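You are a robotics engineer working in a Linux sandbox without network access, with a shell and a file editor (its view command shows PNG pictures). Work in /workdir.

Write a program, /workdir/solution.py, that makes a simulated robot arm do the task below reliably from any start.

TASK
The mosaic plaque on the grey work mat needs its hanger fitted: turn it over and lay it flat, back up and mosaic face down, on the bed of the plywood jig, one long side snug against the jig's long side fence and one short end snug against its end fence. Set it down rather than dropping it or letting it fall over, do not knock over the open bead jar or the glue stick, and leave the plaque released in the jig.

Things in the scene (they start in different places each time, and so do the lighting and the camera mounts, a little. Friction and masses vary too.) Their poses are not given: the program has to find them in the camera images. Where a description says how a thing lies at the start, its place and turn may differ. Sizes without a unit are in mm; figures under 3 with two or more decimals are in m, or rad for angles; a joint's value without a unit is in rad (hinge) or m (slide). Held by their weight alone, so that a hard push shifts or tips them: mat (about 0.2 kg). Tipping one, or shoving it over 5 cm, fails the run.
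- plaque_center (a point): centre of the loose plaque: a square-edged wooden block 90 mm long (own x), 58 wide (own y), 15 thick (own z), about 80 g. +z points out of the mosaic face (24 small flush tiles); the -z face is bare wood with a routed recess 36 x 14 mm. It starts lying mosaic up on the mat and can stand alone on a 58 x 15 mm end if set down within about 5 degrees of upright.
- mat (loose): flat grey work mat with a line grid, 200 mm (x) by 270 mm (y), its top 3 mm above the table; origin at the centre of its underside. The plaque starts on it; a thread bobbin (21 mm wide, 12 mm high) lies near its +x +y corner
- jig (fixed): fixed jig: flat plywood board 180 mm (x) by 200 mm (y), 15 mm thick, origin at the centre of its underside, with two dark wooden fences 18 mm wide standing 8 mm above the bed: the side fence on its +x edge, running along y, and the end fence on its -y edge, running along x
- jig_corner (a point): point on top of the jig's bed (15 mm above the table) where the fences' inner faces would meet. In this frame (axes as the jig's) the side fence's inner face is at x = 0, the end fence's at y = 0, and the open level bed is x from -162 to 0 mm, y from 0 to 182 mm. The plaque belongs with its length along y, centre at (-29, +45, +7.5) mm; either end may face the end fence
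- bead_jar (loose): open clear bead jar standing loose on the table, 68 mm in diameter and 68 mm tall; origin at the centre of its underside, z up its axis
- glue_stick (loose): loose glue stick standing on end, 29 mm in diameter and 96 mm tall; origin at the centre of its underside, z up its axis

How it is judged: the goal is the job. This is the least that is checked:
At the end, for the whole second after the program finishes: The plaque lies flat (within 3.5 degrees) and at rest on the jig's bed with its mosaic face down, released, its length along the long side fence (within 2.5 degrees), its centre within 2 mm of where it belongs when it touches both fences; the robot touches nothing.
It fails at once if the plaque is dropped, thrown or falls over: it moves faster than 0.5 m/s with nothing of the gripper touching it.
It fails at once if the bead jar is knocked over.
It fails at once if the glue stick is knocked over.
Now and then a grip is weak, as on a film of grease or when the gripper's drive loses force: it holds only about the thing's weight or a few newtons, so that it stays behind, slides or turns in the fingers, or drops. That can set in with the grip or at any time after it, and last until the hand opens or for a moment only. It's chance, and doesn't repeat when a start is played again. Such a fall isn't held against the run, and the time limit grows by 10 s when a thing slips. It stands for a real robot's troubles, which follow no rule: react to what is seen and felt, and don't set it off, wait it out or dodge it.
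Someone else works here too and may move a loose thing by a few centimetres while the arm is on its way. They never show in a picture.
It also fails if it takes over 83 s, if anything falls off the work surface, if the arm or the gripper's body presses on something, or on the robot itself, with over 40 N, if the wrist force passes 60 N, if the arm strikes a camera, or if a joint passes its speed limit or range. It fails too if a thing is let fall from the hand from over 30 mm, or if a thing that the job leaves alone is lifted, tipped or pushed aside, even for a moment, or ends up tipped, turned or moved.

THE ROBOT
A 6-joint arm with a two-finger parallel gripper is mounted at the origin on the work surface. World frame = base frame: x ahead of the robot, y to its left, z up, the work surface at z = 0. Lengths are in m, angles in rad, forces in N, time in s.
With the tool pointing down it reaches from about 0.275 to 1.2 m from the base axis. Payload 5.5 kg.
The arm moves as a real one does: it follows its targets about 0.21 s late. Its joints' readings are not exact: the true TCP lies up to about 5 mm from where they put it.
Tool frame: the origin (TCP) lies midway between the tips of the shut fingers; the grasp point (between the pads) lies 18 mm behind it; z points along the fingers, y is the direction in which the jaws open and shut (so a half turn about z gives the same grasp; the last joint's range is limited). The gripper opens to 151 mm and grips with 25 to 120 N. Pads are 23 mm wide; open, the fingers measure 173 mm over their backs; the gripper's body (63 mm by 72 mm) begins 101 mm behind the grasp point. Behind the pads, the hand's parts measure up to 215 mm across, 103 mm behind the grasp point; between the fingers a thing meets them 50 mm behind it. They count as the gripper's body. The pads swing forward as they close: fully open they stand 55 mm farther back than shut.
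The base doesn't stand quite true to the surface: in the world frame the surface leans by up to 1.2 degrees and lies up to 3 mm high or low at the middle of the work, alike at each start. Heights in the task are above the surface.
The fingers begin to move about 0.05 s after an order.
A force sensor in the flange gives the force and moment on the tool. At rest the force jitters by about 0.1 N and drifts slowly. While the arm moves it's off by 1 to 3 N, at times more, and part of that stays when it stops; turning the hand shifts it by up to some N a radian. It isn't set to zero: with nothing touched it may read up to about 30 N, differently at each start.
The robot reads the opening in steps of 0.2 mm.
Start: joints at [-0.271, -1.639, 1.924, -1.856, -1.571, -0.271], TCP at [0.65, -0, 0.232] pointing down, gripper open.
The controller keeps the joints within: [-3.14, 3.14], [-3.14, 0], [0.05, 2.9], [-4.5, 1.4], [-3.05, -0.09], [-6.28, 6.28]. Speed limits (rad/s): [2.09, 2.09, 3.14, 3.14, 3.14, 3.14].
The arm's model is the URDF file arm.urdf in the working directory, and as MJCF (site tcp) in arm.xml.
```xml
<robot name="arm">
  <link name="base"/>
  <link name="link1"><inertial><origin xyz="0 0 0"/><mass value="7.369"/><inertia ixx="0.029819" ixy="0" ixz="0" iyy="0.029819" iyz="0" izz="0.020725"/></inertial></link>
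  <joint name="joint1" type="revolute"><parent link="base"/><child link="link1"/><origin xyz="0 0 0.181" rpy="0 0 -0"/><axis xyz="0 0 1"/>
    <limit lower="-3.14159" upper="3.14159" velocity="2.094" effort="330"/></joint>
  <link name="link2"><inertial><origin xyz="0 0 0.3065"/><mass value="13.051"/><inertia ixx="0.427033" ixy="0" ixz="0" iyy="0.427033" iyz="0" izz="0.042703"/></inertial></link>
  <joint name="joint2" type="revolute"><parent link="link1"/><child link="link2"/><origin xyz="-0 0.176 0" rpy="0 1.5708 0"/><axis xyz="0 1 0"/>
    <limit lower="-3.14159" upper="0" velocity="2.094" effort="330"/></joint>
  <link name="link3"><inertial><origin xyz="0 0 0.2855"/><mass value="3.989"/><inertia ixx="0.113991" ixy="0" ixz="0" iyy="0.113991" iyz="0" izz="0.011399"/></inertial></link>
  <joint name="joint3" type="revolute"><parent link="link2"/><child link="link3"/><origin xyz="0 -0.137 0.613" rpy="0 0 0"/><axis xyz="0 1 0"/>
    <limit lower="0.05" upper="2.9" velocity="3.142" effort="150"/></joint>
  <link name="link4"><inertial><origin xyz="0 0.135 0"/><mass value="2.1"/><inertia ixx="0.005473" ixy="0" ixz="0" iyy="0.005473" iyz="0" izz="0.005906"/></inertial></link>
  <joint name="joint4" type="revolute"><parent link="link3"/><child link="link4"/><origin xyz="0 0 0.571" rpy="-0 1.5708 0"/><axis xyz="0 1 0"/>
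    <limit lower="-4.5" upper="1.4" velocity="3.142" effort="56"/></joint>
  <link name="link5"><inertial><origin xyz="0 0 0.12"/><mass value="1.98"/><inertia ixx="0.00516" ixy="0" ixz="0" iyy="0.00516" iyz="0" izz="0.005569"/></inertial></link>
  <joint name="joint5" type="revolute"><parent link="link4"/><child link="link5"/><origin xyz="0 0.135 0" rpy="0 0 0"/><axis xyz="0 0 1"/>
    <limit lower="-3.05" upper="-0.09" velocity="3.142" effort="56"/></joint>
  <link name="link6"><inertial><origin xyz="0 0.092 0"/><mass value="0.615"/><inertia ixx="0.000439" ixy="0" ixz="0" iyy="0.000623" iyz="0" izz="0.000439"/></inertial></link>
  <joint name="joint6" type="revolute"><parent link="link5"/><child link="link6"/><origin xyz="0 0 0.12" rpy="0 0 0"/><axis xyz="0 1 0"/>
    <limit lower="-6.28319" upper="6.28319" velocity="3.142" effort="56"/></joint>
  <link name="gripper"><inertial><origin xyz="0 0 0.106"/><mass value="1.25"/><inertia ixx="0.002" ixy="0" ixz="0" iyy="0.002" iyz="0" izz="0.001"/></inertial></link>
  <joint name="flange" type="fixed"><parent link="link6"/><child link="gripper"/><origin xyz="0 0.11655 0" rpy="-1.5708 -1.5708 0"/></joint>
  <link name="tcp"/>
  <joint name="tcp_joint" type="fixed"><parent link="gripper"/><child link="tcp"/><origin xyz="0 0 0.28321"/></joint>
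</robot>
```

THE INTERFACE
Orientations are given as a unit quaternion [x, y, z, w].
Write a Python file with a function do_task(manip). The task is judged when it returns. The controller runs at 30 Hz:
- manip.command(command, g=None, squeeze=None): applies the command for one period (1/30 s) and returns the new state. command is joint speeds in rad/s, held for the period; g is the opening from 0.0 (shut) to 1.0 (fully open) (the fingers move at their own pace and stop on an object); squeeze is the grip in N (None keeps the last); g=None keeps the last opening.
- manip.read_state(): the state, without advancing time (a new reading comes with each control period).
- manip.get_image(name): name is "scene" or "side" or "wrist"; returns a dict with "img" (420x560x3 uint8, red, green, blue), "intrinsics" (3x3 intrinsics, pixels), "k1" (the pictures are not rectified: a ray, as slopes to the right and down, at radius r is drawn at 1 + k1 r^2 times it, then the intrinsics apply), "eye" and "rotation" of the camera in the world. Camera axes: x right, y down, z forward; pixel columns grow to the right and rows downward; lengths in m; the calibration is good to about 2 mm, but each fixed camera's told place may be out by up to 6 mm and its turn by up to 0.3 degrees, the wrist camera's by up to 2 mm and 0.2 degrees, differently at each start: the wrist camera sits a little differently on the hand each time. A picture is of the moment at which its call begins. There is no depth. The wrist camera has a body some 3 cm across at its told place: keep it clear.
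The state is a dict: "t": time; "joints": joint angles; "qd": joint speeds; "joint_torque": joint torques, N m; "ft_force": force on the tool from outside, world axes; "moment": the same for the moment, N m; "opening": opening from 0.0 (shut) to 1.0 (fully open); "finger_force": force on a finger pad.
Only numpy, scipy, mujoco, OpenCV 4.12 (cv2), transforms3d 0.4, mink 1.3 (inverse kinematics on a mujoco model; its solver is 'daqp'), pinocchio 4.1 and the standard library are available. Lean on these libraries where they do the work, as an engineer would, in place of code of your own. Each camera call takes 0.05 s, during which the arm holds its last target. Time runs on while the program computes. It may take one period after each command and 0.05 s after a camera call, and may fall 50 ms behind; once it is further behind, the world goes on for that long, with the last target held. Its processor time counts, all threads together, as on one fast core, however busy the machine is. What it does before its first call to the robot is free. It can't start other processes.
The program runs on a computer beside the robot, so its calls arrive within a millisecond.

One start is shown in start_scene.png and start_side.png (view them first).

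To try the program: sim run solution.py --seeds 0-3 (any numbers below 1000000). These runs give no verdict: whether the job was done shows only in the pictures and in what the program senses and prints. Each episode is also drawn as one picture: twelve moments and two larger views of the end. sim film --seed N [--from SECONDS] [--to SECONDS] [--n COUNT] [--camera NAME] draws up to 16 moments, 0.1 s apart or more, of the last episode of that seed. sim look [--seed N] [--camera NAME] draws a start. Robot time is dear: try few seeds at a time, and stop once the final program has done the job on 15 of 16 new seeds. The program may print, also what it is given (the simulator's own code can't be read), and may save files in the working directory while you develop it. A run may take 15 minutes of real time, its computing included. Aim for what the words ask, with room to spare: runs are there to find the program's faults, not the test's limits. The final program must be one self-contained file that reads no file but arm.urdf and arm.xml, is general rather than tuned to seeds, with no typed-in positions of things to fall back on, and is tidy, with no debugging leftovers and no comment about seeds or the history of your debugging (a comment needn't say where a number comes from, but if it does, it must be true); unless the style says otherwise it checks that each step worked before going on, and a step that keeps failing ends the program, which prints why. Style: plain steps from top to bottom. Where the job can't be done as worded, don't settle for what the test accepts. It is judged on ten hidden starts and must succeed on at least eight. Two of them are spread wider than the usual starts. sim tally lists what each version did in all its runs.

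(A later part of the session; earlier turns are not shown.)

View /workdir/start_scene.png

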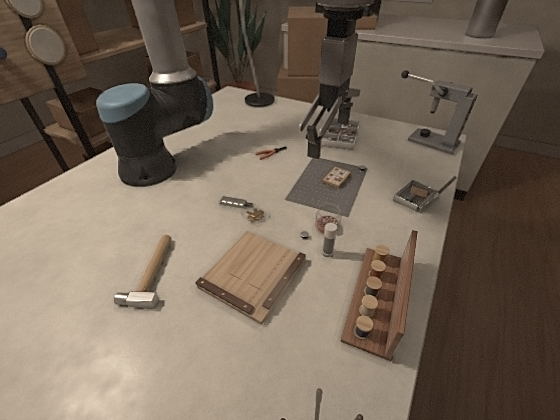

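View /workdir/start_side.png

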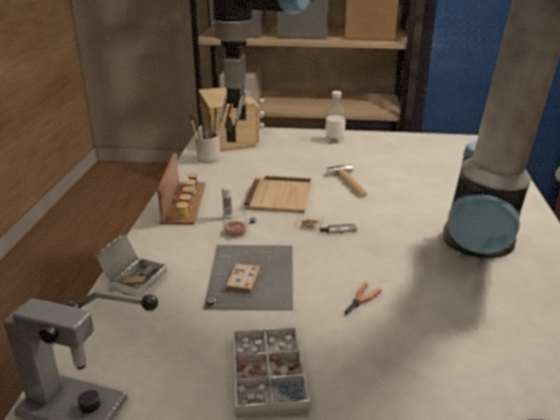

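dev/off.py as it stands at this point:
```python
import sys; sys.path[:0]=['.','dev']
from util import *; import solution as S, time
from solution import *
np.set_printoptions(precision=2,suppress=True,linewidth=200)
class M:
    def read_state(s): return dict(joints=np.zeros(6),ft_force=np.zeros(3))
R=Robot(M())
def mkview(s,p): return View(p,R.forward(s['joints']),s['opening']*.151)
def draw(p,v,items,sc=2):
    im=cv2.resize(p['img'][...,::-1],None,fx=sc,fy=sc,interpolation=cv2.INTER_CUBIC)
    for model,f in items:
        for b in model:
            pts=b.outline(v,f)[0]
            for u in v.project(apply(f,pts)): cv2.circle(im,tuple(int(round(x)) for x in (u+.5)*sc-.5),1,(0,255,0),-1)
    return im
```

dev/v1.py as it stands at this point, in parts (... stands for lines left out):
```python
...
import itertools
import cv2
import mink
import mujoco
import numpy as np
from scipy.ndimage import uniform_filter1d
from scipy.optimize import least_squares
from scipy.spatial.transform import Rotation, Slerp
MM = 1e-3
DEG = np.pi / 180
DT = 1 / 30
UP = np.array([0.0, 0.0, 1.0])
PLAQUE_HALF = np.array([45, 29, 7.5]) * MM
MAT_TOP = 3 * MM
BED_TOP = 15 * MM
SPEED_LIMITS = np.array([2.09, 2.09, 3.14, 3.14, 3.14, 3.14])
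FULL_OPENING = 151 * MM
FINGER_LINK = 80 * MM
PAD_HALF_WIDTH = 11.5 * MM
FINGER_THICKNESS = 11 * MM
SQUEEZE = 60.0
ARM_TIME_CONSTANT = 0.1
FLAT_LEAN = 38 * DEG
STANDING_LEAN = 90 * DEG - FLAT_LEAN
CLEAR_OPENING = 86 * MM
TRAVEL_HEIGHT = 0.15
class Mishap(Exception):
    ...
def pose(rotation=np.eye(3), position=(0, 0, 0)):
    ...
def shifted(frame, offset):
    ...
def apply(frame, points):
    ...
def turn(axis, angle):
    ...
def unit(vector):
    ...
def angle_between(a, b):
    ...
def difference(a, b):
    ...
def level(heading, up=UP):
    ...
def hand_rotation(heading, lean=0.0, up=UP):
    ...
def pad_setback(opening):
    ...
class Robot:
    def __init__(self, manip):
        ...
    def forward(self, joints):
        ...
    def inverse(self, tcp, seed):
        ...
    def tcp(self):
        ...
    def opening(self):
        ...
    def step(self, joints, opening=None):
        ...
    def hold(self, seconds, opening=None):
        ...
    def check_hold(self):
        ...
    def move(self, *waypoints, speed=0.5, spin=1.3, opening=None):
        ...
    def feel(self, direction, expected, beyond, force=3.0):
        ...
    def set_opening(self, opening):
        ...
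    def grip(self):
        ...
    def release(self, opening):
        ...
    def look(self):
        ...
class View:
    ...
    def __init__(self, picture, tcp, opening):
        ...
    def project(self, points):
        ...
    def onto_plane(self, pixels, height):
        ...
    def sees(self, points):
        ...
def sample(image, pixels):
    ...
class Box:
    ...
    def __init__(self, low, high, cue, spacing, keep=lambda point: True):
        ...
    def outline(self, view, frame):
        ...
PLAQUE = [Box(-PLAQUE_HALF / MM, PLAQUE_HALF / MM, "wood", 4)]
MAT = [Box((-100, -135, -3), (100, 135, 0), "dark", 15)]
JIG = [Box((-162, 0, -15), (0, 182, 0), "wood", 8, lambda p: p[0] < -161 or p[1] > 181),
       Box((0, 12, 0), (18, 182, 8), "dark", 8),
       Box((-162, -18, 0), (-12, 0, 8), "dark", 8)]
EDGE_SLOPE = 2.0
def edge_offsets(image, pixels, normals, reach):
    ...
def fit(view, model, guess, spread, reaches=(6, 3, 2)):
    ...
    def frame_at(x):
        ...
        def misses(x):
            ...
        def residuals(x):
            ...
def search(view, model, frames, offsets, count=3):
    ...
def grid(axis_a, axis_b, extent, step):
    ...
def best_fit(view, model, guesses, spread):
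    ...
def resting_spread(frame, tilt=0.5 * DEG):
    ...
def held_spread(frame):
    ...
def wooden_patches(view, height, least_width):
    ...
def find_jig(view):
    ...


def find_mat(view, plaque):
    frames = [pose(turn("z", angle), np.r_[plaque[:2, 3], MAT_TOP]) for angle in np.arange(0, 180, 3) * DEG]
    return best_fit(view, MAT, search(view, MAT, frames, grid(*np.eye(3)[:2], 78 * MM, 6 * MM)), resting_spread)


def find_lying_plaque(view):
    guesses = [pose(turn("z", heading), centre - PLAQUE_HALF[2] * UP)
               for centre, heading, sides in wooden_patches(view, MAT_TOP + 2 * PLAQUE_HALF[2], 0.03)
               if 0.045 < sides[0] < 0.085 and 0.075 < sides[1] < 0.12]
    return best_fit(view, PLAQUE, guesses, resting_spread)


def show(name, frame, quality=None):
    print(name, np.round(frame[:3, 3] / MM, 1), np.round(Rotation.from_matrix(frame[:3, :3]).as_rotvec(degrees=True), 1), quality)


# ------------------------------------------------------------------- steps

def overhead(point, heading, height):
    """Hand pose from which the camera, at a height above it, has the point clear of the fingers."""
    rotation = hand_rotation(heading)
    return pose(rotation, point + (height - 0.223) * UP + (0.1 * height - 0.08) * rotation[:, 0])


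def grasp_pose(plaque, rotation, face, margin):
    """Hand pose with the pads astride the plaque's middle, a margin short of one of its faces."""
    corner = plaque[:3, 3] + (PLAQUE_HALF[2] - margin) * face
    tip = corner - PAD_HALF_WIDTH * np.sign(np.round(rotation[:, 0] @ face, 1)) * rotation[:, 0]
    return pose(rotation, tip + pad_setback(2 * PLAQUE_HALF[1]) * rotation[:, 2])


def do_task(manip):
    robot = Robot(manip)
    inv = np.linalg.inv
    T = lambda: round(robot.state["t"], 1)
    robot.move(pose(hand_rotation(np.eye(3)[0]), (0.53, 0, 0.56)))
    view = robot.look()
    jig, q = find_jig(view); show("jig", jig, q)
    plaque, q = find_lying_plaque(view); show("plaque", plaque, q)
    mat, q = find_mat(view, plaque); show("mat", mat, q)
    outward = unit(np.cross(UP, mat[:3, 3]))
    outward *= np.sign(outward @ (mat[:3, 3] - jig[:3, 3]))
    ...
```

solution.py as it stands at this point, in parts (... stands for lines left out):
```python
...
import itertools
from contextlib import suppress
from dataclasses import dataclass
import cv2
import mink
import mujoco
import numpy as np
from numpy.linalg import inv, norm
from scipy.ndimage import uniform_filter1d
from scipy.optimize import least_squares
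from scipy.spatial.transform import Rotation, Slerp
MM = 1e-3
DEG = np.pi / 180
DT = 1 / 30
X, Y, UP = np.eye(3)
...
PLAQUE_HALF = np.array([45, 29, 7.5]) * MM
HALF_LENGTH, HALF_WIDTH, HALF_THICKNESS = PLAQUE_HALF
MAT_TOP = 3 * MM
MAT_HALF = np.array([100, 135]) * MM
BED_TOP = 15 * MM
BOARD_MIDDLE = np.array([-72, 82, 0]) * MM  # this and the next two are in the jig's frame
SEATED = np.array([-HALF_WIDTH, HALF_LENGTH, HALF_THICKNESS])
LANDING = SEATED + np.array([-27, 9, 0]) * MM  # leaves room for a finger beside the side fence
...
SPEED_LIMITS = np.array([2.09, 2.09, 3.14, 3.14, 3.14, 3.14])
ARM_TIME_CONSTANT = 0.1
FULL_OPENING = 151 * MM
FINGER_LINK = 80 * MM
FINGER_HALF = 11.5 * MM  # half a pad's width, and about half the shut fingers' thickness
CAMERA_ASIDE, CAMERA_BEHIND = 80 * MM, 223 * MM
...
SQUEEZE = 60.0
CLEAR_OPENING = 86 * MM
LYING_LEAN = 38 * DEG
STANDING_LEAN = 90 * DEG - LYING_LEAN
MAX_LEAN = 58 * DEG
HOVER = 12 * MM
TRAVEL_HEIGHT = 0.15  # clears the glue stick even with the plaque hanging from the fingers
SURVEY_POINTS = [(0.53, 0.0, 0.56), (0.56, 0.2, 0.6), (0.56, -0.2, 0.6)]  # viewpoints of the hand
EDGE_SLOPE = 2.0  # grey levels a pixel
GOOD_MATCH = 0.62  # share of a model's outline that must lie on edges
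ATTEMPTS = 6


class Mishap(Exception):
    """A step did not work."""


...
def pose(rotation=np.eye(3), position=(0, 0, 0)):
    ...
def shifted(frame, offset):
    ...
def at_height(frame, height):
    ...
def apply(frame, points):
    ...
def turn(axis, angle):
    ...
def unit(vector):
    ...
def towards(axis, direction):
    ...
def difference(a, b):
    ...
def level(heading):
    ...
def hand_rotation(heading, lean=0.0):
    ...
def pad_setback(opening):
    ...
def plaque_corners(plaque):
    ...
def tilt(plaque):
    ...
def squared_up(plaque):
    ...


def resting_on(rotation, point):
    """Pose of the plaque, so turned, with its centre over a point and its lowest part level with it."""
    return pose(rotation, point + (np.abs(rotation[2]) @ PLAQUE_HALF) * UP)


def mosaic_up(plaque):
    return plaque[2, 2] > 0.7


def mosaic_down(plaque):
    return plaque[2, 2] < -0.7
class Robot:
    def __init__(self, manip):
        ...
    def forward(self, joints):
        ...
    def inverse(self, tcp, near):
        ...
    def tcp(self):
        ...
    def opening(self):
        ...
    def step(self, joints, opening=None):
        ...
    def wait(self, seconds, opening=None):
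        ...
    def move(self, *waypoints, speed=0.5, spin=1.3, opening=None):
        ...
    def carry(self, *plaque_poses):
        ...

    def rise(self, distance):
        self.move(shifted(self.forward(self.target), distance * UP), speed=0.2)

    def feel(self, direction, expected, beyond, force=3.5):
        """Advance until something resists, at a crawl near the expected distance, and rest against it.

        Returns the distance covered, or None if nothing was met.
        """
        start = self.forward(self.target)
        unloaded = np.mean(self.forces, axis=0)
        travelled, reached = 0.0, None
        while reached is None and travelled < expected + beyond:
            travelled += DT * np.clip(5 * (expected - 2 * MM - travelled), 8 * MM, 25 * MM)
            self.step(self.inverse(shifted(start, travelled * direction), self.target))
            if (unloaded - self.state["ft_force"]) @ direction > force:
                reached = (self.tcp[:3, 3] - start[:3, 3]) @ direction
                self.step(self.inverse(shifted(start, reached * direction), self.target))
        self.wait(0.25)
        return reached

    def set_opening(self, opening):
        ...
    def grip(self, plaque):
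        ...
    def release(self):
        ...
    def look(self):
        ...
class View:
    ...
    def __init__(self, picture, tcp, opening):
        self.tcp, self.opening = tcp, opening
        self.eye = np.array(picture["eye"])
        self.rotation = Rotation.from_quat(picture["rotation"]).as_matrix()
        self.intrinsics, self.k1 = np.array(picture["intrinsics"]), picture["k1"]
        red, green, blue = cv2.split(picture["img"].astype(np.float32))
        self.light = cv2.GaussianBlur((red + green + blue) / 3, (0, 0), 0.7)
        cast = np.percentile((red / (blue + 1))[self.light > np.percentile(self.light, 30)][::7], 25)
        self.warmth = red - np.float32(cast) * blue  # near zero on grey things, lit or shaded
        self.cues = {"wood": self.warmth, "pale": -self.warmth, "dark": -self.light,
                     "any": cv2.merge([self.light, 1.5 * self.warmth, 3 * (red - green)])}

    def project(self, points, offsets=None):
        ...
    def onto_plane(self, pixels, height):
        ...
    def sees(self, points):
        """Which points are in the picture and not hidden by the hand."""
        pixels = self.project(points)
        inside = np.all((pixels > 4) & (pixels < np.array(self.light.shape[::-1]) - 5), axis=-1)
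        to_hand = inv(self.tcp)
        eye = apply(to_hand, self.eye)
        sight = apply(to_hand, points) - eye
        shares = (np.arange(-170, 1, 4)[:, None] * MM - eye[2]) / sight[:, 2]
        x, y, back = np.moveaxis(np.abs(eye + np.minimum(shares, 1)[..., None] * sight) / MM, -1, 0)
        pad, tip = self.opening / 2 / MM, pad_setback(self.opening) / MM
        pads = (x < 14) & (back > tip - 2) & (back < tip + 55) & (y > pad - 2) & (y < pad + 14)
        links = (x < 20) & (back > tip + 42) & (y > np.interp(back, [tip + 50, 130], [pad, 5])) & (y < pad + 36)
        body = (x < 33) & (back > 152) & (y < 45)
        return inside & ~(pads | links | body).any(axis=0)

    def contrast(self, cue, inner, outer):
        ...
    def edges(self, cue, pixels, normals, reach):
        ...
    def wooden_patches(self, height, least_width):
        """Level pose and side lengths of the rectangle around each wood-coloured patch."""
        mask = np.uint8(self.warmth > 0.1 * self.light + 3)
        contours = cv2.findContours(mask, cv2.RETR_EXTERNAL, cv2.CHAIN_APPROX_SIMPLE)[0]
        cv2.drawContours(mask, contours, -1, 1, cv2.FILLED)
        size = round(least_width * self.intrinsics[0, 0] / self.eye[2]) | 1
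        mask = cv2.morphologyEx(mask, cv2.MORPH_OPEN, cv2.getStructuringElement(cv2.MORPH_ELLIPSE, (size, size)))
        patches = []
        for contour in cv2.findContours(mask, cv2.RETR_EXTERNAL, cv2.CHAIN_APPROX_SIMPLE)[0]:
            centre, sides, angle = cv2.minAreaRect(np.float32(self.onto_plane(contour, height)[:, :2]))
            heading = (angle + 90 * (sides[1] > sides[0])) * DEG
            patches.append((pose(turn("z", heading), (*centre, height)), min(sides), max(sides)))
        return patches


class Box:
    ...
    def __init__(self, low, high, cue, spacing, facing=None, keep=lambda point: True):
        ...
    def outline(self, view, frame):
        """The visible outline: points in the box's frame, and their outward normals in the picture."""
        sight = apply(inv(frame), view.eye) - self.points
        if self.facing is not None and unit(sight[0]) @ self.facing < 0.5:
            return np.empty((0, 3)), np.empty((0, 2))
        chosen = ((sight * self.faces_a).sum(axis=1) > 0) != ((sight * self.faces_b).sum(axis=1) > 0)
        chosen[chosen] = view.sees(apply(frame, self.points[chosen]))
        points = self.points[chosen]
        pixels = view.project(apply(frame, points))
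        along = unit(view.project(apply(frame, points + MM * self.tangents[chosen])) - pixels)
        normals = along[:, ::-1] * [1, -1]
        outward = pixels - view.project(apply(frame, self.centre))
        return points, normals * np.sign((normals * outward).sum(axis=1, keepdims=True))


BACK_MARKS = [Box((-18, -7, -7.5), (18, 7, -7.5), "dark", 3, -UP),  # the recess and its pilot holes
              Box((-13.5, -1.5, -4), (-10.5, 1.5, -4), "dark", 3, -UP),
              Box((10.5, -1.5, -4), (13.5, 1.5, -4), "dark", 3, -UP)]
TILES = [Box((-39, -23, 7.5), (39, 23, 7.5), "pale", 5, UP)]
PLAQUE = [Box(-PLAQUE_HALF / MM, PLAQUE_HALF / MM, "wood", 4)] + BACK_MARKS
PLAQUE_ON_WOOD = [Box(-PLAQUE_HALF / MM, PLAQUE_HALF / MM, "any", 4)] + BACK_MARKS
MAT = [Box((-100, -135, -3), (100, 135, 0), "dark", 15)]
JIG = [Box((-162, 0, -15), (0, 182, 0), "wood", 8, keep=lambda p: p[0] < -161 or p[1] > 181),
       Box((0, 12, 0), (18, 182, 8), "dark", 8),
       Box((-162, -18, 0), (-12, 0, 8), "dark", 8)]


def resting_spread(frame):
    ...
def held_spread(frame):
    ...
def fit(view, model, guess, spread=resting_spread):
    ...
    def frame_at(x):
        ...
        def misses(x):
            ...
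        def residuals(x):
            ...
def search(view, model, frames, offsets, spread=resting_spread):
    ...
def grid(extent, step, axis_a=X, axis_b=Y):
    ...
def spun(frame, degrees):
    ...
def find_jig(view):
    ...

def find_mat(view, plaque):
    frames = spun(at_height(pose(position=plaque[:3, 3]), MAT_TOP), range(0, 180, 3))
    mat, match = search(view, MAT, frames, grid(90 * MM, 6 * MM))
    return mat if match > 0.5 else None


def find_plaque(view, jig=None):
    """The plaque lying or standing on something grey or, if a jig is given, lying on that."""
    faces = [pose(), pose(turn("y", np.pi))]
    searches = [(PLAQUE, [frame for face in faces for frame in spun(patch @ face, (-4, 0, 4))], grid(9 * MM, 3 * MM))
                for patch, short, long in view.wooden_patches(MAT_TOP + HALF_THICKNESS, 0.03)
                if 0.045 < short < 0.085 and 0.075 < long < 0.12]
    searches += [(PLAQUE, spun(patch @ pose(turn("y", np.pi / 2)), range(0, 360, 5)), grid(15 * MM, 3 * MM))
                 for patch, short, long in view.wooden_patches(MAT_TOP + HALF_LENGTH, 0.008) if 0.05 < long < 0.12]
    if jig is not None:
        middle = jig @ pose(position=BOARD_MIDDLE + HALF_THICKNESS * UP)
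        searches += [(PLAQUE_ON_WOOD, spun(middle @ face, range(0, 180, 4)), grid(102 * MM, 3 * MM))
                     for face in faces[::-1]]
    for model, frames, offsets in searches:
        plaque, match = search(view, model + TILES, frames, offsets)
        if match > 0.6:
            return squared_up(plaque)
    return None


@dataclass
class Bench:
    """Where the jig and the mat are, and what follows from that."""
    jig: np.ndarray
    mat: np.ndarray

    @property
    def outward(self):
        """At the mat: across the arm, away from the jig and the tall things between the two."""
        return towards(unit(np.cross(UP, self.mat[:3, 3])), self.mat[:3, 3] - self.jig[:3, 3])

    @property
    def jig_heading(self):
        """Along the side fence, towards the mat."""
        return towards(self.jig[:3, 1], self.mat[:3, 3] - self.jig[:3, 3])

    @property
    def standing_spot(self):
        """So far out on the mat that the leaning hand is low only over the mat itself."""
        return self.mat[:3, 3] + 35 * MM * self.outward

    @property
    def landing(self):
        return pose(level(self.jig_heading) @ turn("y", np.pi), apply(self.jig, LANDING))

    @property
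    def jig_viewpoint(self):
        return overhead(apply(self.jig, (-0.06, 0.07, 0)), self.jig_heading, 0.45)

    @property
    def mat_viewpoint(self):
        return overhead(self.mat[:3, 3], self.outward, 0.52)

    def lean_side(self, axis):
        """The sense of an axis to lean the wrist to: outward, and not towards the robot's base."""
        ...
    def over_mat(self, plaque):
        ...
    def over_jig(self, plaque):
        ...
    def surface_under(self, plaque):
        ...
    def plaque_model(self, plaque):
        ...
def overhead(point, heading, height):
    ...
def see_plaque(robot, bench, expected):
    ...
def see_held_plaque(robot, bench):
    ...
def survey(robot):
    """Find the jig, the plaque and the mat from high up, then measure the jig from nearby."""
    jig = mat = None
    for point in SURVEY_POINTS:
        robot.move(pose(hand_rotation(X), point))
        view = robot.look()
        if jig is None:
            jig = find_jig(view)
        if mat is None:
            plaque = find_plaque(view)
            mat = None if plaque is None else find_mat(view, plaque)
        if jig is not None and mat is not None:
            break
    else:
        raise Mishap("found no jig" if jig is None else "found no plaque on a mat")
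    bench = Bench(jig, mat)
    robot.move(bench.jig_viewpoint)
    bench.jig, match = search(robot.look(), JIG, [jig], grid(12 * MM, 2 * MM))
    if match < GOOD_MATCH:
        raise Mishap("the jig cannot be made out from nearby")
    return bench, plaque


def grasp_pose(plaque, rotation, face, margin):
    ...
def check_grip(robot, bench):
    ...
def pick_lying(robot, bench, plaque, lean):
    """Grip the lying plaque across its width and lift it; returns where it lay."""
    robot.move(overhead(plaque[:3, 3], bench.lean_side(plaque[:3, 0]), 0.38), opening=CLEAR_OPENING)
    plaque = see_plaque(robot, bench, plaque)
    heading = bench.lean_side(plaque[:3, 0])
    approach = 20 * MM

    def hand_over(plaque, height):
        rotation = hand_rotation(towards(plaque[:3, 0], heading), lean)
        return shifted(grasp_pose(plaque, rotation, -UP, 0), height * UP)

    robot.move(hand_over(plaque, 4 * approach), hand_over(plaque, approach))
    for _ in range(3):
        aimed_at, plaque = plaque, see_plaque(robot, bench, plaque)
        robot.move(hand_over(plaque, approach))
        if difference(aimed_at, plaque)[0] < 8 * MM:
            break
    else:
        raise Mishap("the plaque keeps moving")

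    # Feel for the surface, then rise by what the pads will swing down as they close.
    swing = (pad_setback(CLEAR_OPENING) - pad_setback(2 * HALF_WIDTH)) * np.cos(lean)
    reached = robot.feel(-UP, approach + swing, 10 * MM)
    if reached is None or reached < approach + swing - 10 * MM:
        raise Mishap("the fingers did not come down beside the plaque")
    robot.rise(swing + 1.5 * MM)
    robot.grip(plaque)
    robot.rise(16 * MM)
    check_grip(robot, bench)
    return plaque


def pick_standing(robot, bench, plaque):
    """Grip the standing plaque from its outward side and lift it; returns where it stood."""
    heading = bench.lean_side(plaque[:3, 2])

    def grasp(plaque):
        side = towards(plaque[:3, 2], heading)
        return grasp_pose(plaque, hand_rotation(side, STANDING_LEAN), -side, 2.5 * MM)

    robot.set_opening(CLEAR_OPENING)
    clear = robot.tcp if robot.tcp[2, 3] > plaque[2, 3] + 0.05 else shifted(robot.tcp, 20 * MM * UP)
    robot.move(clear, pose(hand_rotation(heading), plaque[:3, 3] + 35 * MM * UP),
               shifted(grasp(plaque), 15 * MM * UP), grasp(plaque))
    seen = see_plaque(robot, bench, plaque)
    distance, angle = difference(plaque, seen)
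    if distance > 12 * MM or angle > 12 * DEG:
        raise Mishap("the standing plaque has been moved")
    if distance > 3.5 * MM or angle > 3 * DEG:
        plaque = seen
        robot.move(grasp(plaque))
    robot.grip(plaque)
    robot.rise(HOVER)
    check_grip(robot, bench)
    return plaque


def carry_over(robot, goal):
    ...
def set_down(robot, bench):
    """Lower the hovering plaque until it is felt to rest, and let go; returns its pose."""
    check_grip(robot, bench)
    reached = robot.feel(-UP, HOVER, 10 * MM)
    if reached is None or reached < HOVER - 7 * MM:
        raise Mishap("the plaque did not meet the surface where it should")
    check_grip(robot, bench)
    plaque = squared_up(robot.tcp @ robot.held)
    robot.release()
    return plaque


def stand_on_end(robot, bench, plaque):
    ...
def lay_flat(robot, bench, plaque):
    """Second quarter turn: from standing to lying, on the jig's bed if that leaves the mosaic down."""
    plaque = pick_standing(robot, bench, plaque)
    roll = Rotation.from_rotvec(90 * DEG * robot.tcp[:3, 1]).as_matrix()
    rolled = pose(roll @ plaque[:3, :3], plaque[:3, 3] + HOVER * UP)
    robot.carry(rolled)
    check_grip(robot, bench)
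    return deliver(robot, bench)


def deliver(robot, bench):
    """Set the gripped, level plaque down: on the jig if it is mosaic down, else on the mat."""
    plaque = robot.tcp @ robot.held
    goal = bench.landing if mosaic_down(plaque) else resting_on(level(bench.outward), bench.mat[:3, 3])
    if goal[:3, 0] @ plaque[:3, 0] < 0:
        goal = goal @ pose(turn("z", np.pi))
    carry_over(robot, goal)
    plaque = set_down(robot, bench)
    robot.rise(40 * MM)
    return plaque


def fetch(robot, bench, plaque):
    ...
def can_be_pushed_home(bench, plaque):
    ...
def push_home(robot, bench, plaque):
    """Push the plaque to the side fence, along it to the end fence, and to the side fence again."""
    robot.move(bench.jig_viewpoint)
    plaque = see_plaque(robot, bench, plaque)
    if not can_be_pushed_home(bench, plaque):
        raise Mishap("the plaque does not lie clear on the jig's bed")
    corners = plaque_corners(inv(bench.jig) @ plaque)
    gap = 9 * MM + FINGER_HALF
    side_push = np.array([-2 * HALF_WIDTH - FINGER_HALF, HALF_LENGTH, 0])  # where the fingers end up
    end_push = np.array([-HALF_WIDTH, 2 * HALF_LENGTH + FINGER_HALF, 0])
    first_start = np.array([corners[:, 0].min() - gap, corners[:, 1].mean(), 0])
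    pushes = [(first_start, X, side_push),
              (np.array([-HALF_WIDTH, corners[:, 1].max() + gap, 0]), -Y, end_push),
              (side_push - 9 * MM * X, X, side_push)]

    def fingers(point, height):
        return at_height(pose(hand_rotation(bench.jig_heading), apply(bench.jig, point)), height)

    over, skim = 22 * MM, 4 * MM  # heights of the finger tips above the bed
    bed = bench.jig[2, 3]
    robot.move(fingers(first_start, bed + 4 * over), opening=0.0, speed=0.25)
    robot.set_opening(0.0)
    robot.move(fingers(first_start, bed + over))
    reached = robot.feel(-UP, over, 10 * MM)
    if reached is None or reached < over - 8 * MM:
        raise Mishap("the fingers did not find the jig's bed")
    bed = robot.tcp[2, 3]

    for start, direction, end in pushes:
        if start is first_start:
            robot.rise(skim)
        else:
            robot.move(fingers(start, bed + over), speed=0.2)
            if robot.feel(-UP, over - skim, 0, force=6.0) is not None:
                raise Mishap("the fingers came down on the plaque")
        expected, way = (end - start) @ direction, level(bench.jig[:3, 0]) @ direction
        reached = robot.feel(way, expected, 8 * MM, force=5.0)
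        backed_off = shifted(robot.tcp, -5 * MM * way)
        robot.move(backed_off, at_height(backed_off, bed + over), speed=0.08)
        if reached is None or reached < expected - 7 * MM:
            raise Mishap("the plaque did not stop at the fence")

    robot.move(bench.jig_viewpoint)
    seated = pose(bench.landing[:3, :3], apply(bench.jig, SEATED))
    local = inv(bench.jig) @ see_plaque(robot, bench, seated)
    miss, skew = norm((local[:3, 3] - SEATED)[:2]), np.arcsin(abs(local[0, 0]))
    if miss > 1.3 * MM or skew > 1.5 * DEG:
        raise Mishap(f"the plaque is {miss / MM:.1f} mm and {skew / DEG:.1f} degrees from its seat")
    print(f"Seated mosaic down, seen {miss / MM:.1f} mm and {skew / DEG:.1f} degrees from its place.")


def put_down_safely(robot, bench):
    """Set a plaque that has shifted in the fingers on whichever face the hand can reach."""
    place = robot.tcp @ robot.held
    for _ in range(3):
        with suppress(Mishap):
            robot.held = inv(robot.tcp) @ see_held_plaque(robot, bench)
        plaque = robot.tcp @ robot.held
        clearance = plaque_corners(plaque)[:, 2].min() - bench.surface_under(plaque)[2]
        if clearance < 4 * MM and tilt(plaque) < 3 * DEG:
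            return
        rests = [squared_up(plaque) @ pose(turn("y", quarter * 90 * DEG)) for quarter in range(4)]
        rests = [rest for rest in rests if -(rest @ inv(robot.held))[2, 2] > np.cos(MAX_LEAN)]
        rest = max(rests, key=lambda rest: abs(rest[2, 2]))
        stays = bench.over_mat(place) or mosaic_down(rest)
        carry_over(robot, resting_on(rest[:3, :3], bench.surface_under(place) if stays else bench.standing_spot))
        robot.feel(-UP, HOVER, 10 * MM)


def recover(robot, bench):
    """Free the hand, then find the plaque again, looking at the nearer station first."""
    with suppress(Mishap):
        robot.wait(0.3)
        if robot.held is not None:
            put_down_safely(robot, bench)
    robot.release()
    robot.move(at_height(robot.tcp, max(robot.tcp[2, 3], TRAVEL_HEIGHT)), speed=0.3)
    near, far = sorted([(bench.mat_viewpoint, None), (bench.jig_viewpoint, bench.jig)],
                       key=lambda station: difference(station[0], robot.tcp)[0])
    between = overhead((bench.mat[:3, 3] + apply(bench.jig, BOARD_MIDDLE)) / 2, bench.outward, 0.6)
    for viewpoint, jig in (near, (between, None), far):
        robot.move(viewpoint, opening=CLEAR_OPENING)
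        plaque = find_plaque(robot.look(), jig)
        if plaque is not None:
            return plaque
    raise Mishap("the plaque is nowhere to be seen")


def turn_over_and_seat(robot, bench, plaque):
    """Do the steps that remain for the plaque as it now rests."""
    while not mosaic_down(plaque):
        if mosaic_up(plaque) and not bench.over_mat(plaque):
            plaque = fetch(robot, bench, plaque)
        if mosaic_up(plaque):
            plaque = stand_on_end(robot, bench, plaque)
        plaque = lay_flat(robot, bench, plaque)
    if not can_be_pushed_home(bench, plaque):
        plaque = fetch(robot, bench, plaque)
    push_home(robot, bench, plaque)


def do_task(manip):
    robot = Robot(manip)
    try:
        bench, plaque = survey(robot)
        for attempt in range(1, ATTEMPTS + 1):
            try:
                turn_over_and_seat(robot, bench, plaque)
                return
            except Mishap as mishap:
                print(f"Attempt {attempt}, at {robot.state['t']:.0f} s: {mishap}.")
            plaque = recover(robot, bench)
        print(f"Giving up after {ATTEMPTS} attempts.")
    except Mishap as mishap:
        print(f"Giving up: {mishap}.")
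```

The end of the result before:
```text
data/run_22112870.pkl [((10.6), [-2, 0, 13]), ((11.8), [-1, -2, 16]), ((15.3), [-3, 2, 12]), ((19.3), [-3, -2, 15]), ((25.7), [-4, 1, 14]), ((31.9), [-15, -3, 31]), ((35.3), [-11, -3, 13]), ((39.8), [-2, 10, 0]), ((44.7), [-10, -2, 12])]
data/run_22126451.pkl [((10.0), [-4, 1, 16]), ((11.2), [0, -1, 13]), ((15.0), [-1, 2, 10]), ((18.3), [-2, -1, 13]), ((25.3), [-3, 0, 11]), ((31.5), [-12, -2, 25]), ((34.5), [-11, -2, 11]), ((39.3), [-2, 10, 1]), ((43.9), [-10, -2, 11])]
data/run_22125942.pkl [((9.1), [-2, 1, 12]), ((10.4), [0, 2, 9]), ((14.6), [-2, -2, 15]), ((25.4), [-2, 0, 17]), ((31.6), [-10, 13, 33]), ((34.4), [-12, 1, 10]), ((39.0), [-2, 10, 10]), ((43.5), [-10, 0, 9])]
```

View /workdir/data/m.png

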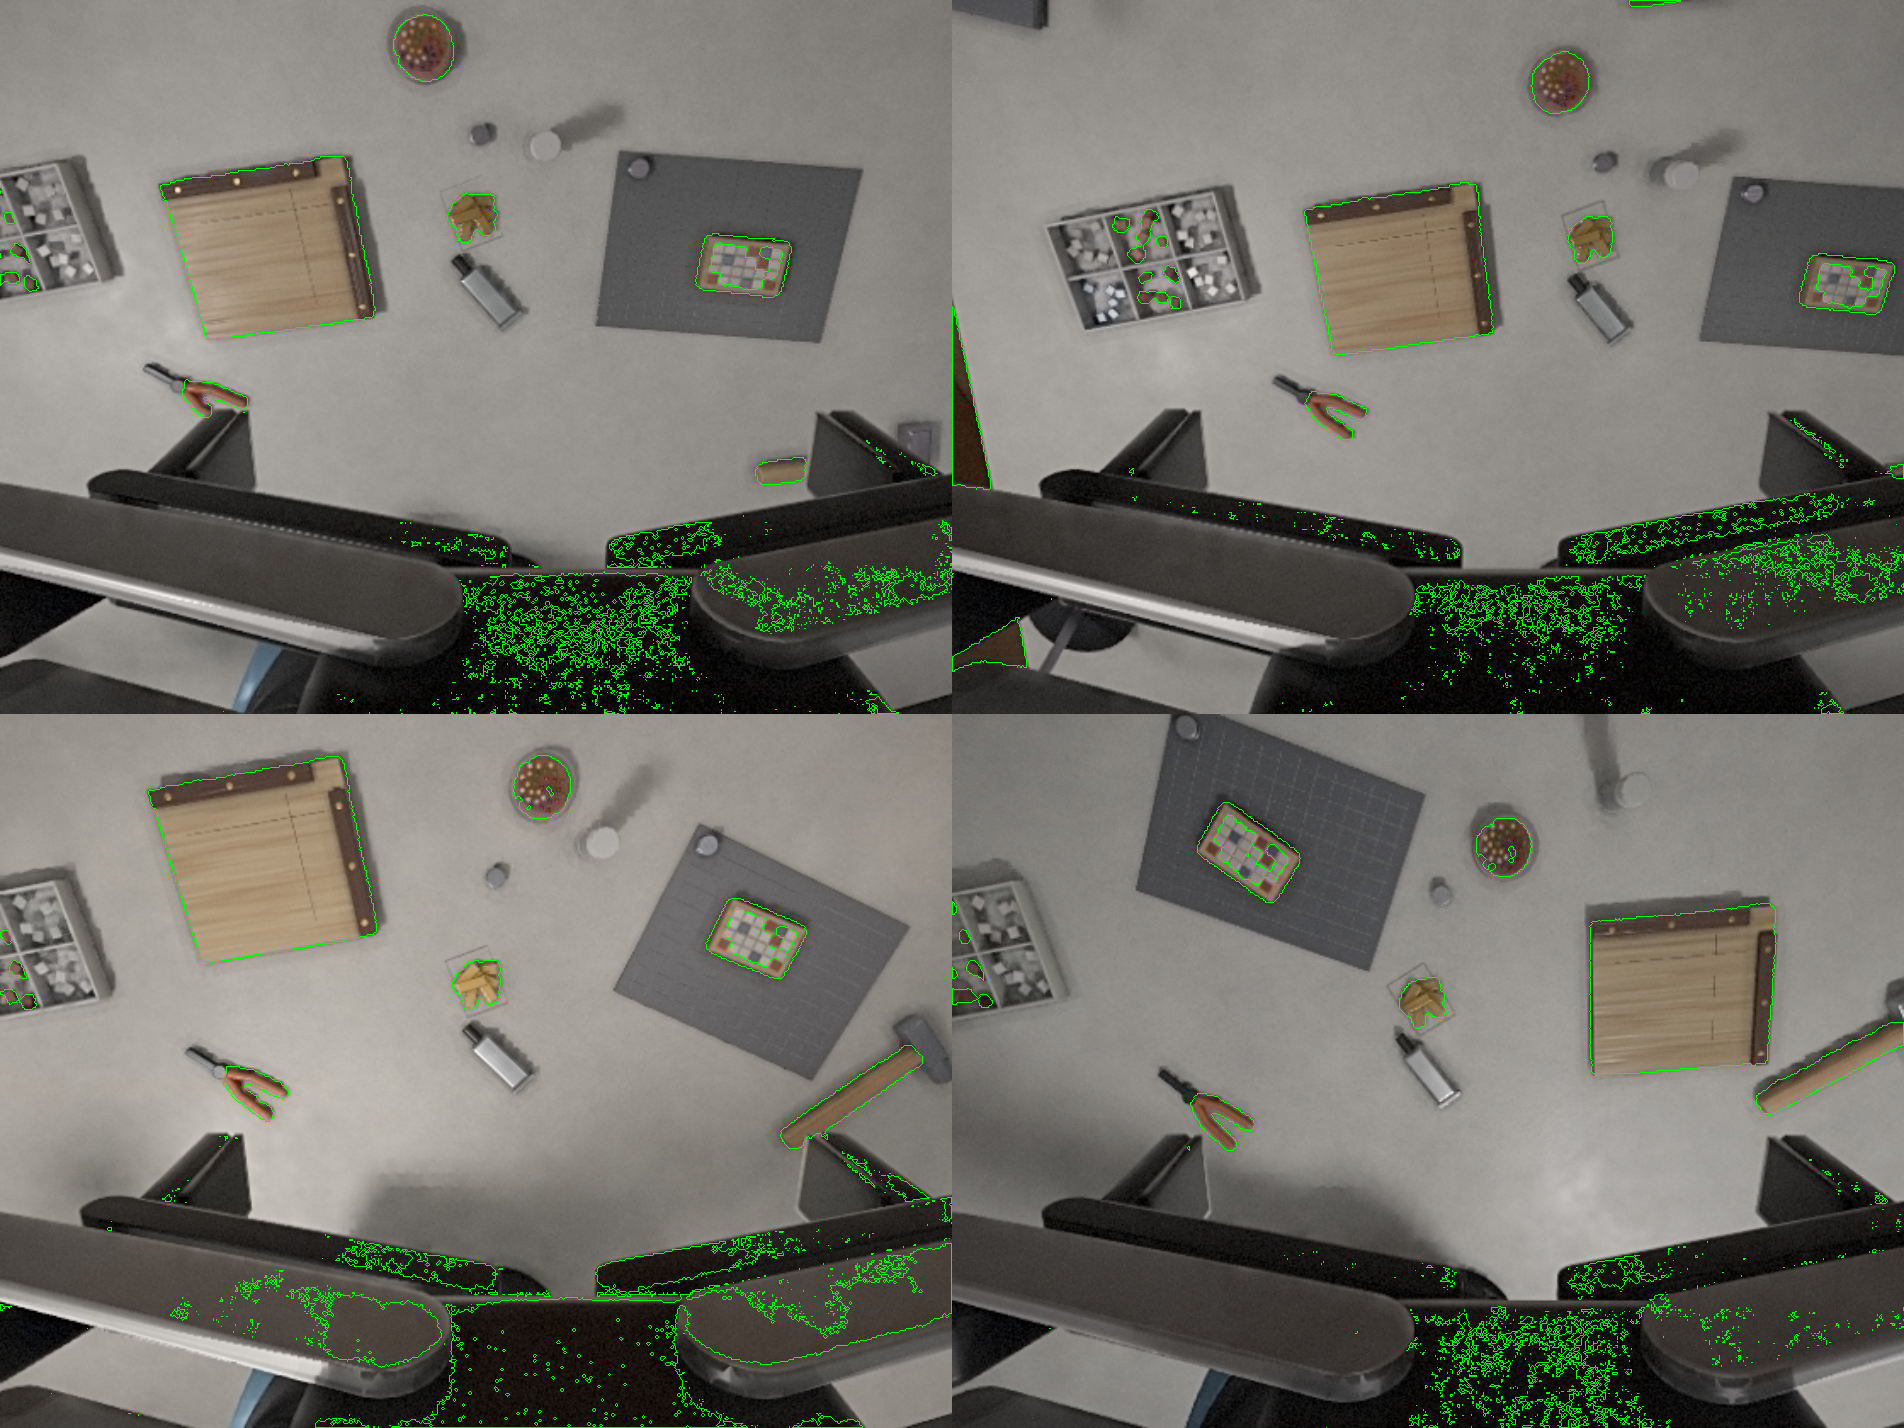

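```bash
cd /workdir; python3 - <<'E'
s=open('solution.py').read()
def rep(a,b):
    global s
    assert s.count(a)==1,a
    s=s.replace(a,b)
rep('''        mask = np.uint8(self.warmth > 0.1 * self.light + 3)
''','''        rows, columns = self.light.shape
        cells = np.dstack(np.meshgrid(np.arange(5, columns, 10), np.arange(5, rows, 10)))
        clear = np.uint8(self.sees(self.onto_plane(cells, height))).reshape(cells.shape[:2])
        mask = cv2.resize(clear, (columns, rows)) * (self.warmth > 0.1 * self.light + 3)
''')
rep("(pixels > 4) & (pixels < np.array(self.light.shape[::-1]) - 5)","(pixels > 3) & (pixels < np.array(self.light.shape[::-1]) - 4)")
rep('''        travelled, reached = 0.0, None
''','''        head_on = abs(start[:3, 2] @ direction) > 0.9  # the arm is stiffest along the fingers
        slow, fast = (5 * MM, 14 * MM) if head_on else (8 * MM, 25 * MM)
        travelled, reached = 0.0, None
''')
rep("travelled += DT * np.clip(5 * (expected - 2 * MM - travelled), 8 * MM, 25 * MM)","travelled += DT * np.clip(5 * (expected + beyond / 2 - 7 * MM - travelled), slow, fast)")
s=s.replace("travelled += DT * np.clip(5 * (expected + beyond / 2 - 7 * MM - travelled), slow, fast)","travelled += DT * (np.clip(5 * (expected - 2 * MM - travelled), slow, fast) if beyond else fast)")
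rep('''        Returns the distance covered, or None if nothing was met.
''','''        Goes on for beyond past that distance; if that is zero, no contact is expected and it does not
        slow down. Returns the distance covered, or None if nothing was met.
''')
rep("robot.rise(swing + 1.5 * MM)","robot.rise(swing + 2 * MM)")
rep("over, skim = 22 * MM, 4 * MM","over, skim = 21 * MM, 4 * MM")
rep("        if match > 0.6:\n","        if match > (GOOD_MATCH if model is PLAQUE_ON_WOOD else FAIR_MATCH):\n")
rep("mat if match > 0.5 else","mat if match > FAIR_MATCH else")
rep("ATTEMPTS = 6","FAIR_MATCH = 0.5  # the same from afar, for things that little else resembles\nATTEMPTS = 6")
open('solution.py','w').write(s)
E
python3 - <<'E'
import sys; sys.path[:0]=['dev']
from off import *
s0=S.search
def search(v,m,fr,o,*a):
    f,q=s0(v,m,fr,o,*a)
    print('   ',len(fr),(f[:3,3]*1e3).round(),f[2,2].round(1),round(q,2)); return f,0
S.search=search
for f,idx in (('22112870',(0,1,2,3,15)),('22126451',(0,1,2,14)),('22125942',(0,1,2,13)),('22048688',(0,1,2,15))):
  pics=pickle.load(open(f'data/run_{f}.pkl','rb'))[1]
  for k,i in enumerate(idx):
    n,s,p=pics[i]; v=mkview(s,p); print(f,i)
    if i==0: S.search=s0; j=find_jig(v); S.search=search
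    find_plaque(v,j if 0.4<v.eye[2]<0.5 and norm(v.eye[:2]-j[:2,3])<.2 else None)
E
```

```text
22112870 0
    6 [ 482. -283.   13.] 1.0 0.7
    72 [321. 337.  48.] 0.0 0.55
    72 [ 491. -247.   49.] -0.0 0.64
    72 [530.  11.  48.] -0.0 0.65
    72 [712.  77.  46.] -0.0 0.64
22112870 1
    6 [ 482. -281.   13.] 1.0 0.68
    72 [ 171. -121.   48.] 0.0 0.32
    72 [322. 343.  48.] -0.0 0.42
    72 [ 488. -246.   47.] 0.0 0.44
    72 [533.  33.  48.] -0.0 0.41
    72 [708.  68.  48.] -0.0 0.55
22112870 2
    72 [315. 339.  50.] -0.0 0.35
    45 [426. 294.  22.] -1.0 0.46
    45 [544. 192.  32.] 1.0 0.39
22112870 3
    6 [ 478. -285.   14.] 1.0 0.78
    72 [ 771. -146.   49.] -0.0 0.23
    72 [ 479. -304.   48.] -0.0 0.5
22112870 15
    45 [511. 226.  25.] -1.0 0.98
    45 [511. 226.  24.] 1.0 0.54
22126451 0
    6 [ 527. -292.   14.] 1.0 0.65
    72 [367. 267.  47.] -0.0 0.41
    72 [477.  24.  48.] 0.0 0.42
    72 [ 523. -294.   49.] -0.0 0.66
    72 [683. -50.  47.] 0.0 0.52
22126451 1
    72 [357. 292.  48.] 0.0 0.33
    45 [686. 203.  22.] -1.0 0.46
    45 [658. 312.  14.] 1.0 0.46
22126451 2
    6 [ 528. -296.   17.] 1.0 0.84
    72 [ 526. -312.   46.] -0.0 0.51
22126451 14
    72 [944. 575.  49.] 0.0 0.24
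    72 [356. 292.  48.] 0.0 0.35
    45 [628. 220.  25.] -1.0 0.99
    45 [681. 228.  26.] 1.0 0.59
22125942 0
    6 [618. 212.  12.] 1.0 0.73
    72 [316. 267.  48.] -0.0 0.48
    72 [452.  22.  48.] -0.0 0.48
    72 [623. -67.  48.] -0.0 0.56
    72 [633. 197.  48.] 0.0 0.48
22125942 1
    45 [ 544. -312.   24.] -1.0 0.5
    45 [ 377. -373.   22.] 1.0 0.44
22125942 2
    6 [619. 216.  16.] 1.0 0.84
    72 [323. 283.  48.] -0.0 0.3
    72 [619. 232.  50.] -0.0 0.51
22125942 13
    45 [ 490. -296.   20.] -1.0 1.0
    45 [ 490. -297.   20.] 1.0 0.56
22048688 0
    6 [547. 230.  13.] 1.0 0.79
    72 [330. 274.  49.] 0.0 0.49
    72 [466.  10.  48.] 0.0 0.48
    72 [545. 241.  48.] -0.0 0.7
    72 [664.  17.  48.] -0.0 0.62
22048688 1
    72 [ 302. -291.   49.] -0.0 0.53
    45 [ 498. -207.   13.] -1.0 0.56
    45 [ 366. -183.   17.] 1.0 0.44
22048688 2
    6 [546. 229.  16.] 1.0 0.89
    72 [549. 245.  48.] 0.0 0.79
    72 [343. 277.  48.] 0.0 0.17
22048688 15
    45 [ 443. -183.   21.] -1.0 0.99
    45 [ 443. -184.   20.] 1.0 0.55
```

```bash
cd /workdir; python3 - <<'E'
s=open('solution.py').read()
def rep(a,b):
    global s
    assert s.count(a)==1,a
    s=s.replace(a,b)
def between(a,b,new):
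    global s
    i=s.index(a); j=s.index(b,i); s=s[:i]+new+s[j:]
between("def find_plaque(view","@dataclass",'''def find_lying_plaque(view):
    """The plaque lying on something grey, either way up."""
    fits = [search(view, PLAQUE_OUTLINE, spun(patch, (-4, 0, 4)), grid(9 * MM, 3 * MM))
            for patch, short, long in view.wooden_patches(MAT_TOP + HALF_THICKNESS, 0.03)
            if 0.045 < short < 0.085 and 0.075 < long < 0.12]
    plaque, match = max(fits, key=lambda result: result[1], default=(None, 0.0))
    if match < GOOD_MATCH:
        return None
    columns, rows = np.int32(view.project(apply(plaque, grid(20 * MM, 4 * MM) + HALF_THICKNESS * UP))).T
    tiled = np.median(view.warmth[rows, columns] / view.light[rows, columns]) < 0.17
    return squared_up(plaque) @ pose(turn("y", 0 if tiled else np.pi))


def find_standing_plaque(view, bench):
    """The plaque on its end on the mat. It is only ever stood with its back outward."""
    for patch, _, long in view.wooden_patches(MAT_TOP + HALF_LENGTH, 0.008):
        if 0.05 < long < 0.12 and bench.over_mat(patch):
            upright = pose(level(bench.outward) @ turn("y", -90 * DEG), patch[:3, 3])
            plaque, match = search(view, PLAQUE, spun(upright, range(-60, 61, 4)), grid(15 * MM, 2.5 * MM))
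            if match > SURE_MATCH:
                return squared_up(plaque)
    return None


def find_plaque_back(view, bench, spot):
    """The plaque lying mosaic down near a spot, whatever is under or beside it."""
    lying = resting_on(turn("y", np.pi), bench.surface_under(pose(position=spot)))
    plaque, match = search(view, PLAQUE_ON_WOOD, spun(lying, range(0, 180, 4)), grid(102 * MM, 3 * MM))
    return squared_up(plaque) if match > SURE_MATCH else None


''')
rep('''TILES = [Box((-39, -23, 7.5), (39, 23, 7.5), "pale", 5, UP)]
PLAQUE = [Box(-PLAQUE_HALF / MM, PLAQUE_HALF / MM, "wood", 4)] + BACK_MARKS
''','''PLAQUE_OUTLINE = [Box(-PLAQUE_HALF / MM, PLAQUE_HALF / MM, "wood", 4)]
PLAQUE = PLAQUE_OUTLINE + BACK_MARKS
''')
rep('"pale": -self.warmth, ','')
rep("FAIR_MATCH = 0.5  # the same from afar, for things that little else resembles","SURE_MATCH = 0.72  # the same in wide searches, where something else may happen to fit")
rep("mat if match > FAIR_MATCH else","mat if match > GOOD_MATCH else")
rep("plaque = find_plaque(view)","plaque = find_lying_plaque(view)")
rep('''    @property
    def mat_viewpoint(self):
        return overhead(self.mat[:3, 3], self.outward, 0.52)

''','')
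between("        stays = bench","        robot.feel(-UP, HOVER",'''        if bench.over_mat(place):
            goal = resting_on(rest[:3, :3], bench.surface_under(place))
        elif mosaic_down(rest):
            goal = lined_up(bench.landing, rest)
        else:
            goal = resting_on(rest[:3, :3], bench.standing_spot)
        carry_over(robot, goal)
''')
between('''    if goal[:3, 0] @ plaque[:3, 0] < 0:''',"    plaque = set_down(robot, bench)\n    robot.rise","    carry_over(robot, lined_up(goal, plaque))\n")
rep('''def mosaic_up(plaque):''','''def lined_up(goal, plaque):
    """The goal, or the same end for end, whichever takes the plaque less turning."""
    return goal if goal[:3, 0] @ plaque[:3, 0] > 0 else goal @ pose(turn("z", np.pi))


def mosaic_up(plaque):''')
between("def recover(robot","def turn_over_and_seat",'''def recover(robot, bench):
    """Free the hand and find the plaque again: under the hand, else at the mat or the jig."""
    with suppress(Mishap):
        robot.wait(0.3)
        if robot.held is not None:
            put_down_safely(robot, bench)
    robot.release()
    hand = robot.tcp
    robot.move(at_height(hand, max(hand[2, 3], TRAVEL_HEIGHT)), speed=0.3)
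    for spot in (bench.surface_under(hand), bench.mat[:3, 3], apply(bench.jig, BOARD_MIDDLE)):
        robot.move(overhead(spot, hand[:3, 0], 0.52), opening=CLEAR_OPENING)
        view = robot.look()
        plaque = find_lying_plaque(view)
        if plaque is None:
            plaque = find_standing_plaque(view, bench)
        if plaque is None:
            plaque = find_plaque_back(view, bench, spot)
        if plaque is not None:
            return plaque
    raise Mishap("the plaque is nowhere to be seen")


''')
rep('''    """Second quarter turn: from standing to lying, on the jig's bed if that leaves the mosaic down."""''','''    """Second quarter turn: from standing to lying mosaic down on the jig's bed."""''')
rep('''    """Grip the standing plaque from its outward side and lift it; returns where it stood."""
    heading = bench.lean_side(plaque[:3, 2])

    def grasp(plaque):
        side = towards(plaque[:3, 2], heading)
        return grasp_pose(plaque, hand_rotation(side, STANDING_LEAN), -side, 2.5 * MM)
''','''    """Grip the standing plaque from behind and lift it; returns where it stood."""
    def grasp(plaque):
        return grasp_pose(plaque, hand_rotation(-plaque[:3, 2], STANDING_LEAN), plaque[:3, 2], 2.5 * MM)
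''')
rep("pose(hand_rotation(heading), plaque[:3, 3] + 35 * MM * UP)","pose(hand_rotation(-plaque[:3, 2]), plaque[:3, 3] + 35 * MM * UP)")
between("    while not mosaic_down(plaque):","    if not can_be_pushed_home(bench, plaque):\n        plaque = fetch",'''    if mosaic_up(plaque) and not bench.over_mat(plaque):
        plaque = fetch(robot, bench, plaque)
    if mosaic_up(plaque):
        plaque = stand_on_end(robot, bench, plaque)
    if not mosaic_down(plaque):
        plaque = lay_flat(robot, bench, plaque)
''')
open('solution.py','w').write(s)
E
python3 - <<'E'
import sys; sys.path[:0]=['dev']
from off import *
s0=S.search
def search(v,m,fr,o,*a):
    f,q=s0(v,m,fr,o,*a)
    pl=f;columns, rows = np.int32(v.project(apply(pl, grid(20 * MM, 4 * MM) + HALF_THICKNESS * UP*np.sign(pl[2,2])))).T
    print('   ',len(fr),(f[:3,3]*1e3).round(),f[2,2].round(1),round(q,2),np.median(v.warmth[rows, columns] / v.light[rows, columns]).round(2)); return f,q
for f,idx in (('22112870',(0,1,2,3,15)),('22126451',(0,1,2,14)),('22125942',(0,1,2,13)),('22048688',(0,1,2,15))):
  pics=pickle.load(open(f'data/run_{f}.pkl','rb'))[1]
  for k,i in enumerate(idx):
    n,s,p=pics[i]; v=mkview(s,p); print(f,i)
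    if i==0: S.search=s0; j=find_jig(v); b=Bench(j,find_mat(v,find_lying_plaque(v))); S.search=search
    find_lying_plaque(v)
    if k==len(idx)-1: find_plaque_back(v,b,apply(j,BOARD_MIDDLE))
E
cat > dev/inject.py <<'E'
"""Fault injection for testing recovery: briefly loosens the fingers at a chosen moment."""
import sys, json, numpy as np
exec(open('dev/rec.py').read().replace('def do_task(','def run('))
def do_task(manip):
    plan=json.load(open('dev/fault.json'))
    def hook(S,r):
        grip0=S.Robot.grip; st={'n':0,'t':None}
        def grip(self,p):
            grip0(self,p); st['n']+=1; st['t']=r.state['t']
        S.Robot.grip=grip; cmd0=r.command; done=set()
        def command(c,g=None,squeeze=None):
            for k,(n,t0,dur,mm) in enumerate(plan):
                if st['n']==n and k not in done and r.state['t']>st['t']+t0:
                    if g is not None: done.add(k)
                    elif r.state['t']<st['t']+t0+dur: g=mm/151
                    else: g=0.0; done.add(k); print('fault over',r.state['t'])
            return cmd0(c,g,squeeze)
        r.command=command
    run(manip,hook)
E
echo '[[1,1.7,0.3,62],[3,0.0,3.0,58.3]]' > dev/fault.json; sim run dev/inject.py --seeds 3
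```

```text
22112870 0
    3 [ 482. -284.   13.] 1.0 0.81 0.06
22112870 1
    3 [ 482. -281.   13.] 1.0 0.8 0.07
22112870 2
22112870 3
    3 [ 478. -286.   16.] 1.0 0.94 0.05
22112870 15
    45 [511. 226.  25.] -1.0 0.98 0.39
22126451 0
    3 [ 528. -293.   15.] 1.0 0.82 0.04
22126451 1
22126451 2
    3 [ 528. -296.   18.] 1.0 1.0 0.03
22126451 14
    45 [629. 220.  25.] -1.0 0.99 0.39
22125942 0
    3 [618. 212.  15.] 1.0 0.74 0.08
22125942 1
22125942 2
    3 [619. 216.  17.] 1.0 0.97 0.05
22125942 13
    45 [ 490. -296.   20.] -1.0 1.0 0.43
22048688 0
    3 [547. 230.  14.] 1.0 0.8 0.07
22048688 1
22048688 2
    3 [546. 229.  16.] 1.0 1.0 0.07
22048688 15
    45 [ 443. -183.   21.] -1.0 0.99 0.45
seed 3: ran (65.4 s, 0.28 s of it while the program computed)
  peaks (forces smoothed over 0.04 s; joint_speed as a share of its limit): {'wrist_N': 16.18, 'joint_speed': 0.52}
  printed:
    1.3 #0 find_jig [647.3 106.7  18.4] [0.2 0.2 0.8] q=0.81
    1.3 #0 find_lying_plaque [ 572.6 -256.4   14.5] [-0.   0.1 82. ] q=0.74
    1.3 #0 find_mat [ 563.4 -230.     4.1] [ -0.2   0.  167.1] q=1.00
    3.4 #1 survey [646.6 108.4  17.6] [0.3 0.4 0.9] q=0.78
    5.0 #2 plaq [-0.7 -2.5 -1.1] [0.  0.  0.7] q=1.00
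    6.3 #3 plaq [-0.8  1.2 -4.1] [0.2 0.  0.1] q=0.99
    9.1 feel 1.5
    10.8 #4 held [ 0.3  0.3 -0.5] [ 0.  -0.1  0. ] q=0.98
    fault over 12.1333
    Attempt 1, at 12 s: the plaque slipped out of the fingers.
    15.2 #5 find_lying_plaque [ 550.6 -268.    19.1] [-0.   0.1 87.6] q=0.71
    16.1 #6 plaq [ 0.6 -1.4 -5.1] [0.  0.1 0.2] q=0.99
    17.5 #7 plaq [-0.7  1.2 -4.6] [ 0.1  0.  -0.4] q=0.99
    20.3 feel 1.5
    22.1 #8 held [ 0.5  0.4 -0.7] [ 0.  -0.1  0.1] q=0.98
    24.0 #9 held [ 1.2  0.1 -1. ] [ 0.  -0.6 -0. ] q=0.92
    25.2 feel -1.8
    25.2 #10 held [-0.3  0.1 -0.2] [ 0.1 -0.5  0. ] q=0.84
    25.5 #11 plaq [0.1 0.4 0.4] [-0.3 -0.1 -0.3] q=0.91
    27.9 #12 plaq [ 3.4  2.1 -2.7] [1.4 0.2 0.4] q=0.82
    29.7 #13 held [-0.   0.5 -0.6] [-0.   0.3  0.3] q=0.26
    29.7 #13 see_held_plaque [ 546.3 -263.7   45.4] [ 67.4  89.6 134.2] q=0.78
    Attempt 2, at 30 s: the plaque shifted in the fingers by 11 mm and 0 degrees.
    30.1 #14 held [0.3 0.5 0.5] [-0.   3.   0.3] q=0.27
    30.1 #14 see_held_plaque [ 546.1 -264.1   45.6] [ 50.2  89.5 117. ] q=0.88
    32.8 #15 find_standing_plaque [ 547.9 -263.9   46.9] [-26.6 -89.8 -86.1] q=0.97
    34.9 #16 plaq [-1.6 -1.7  0.1] [ 0.4 -0.2  0.4] q=0.77
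    36.0 #17 held [-1.5 -0.5 -0.1] [-0.  -0.2  0.4] q=0.68
    37.9 #18 held [-1.5 -0.5 -0.5] [-0.  -0.7  0.1] q=0.90
    40.4 #19 held [-2.4 -0.4  2.3] [-0.  -2.3  0.3] q=0.93
    42.0 feel 0.9
    42.0 #20 held [-1.4 -0.3 -0.7] [-0.1 -0.   0.4] q=0.87
    44.3 #21 plaq [-2.7 -0.1 -2.3] [ 0.1 -0.   0.9] q=1.00
    49.1 feel 0.2
    52.3 feel 1.5
    55.8 feel None
    57.1 feel -2.0
    60.6 feel None
    62.0 feel 1.6
    64.0 #22 plaq [ 0.2  0.1 -2. ] [ 0.  0. -0.] q=1.00
    Seated mosaic down, seen 0.2 mm and 0.0 degrees from its place.
    data/run_22159387.pkl
seed 3 drawn, picture: /workdir/pics/film_8_3.png
1 run
```

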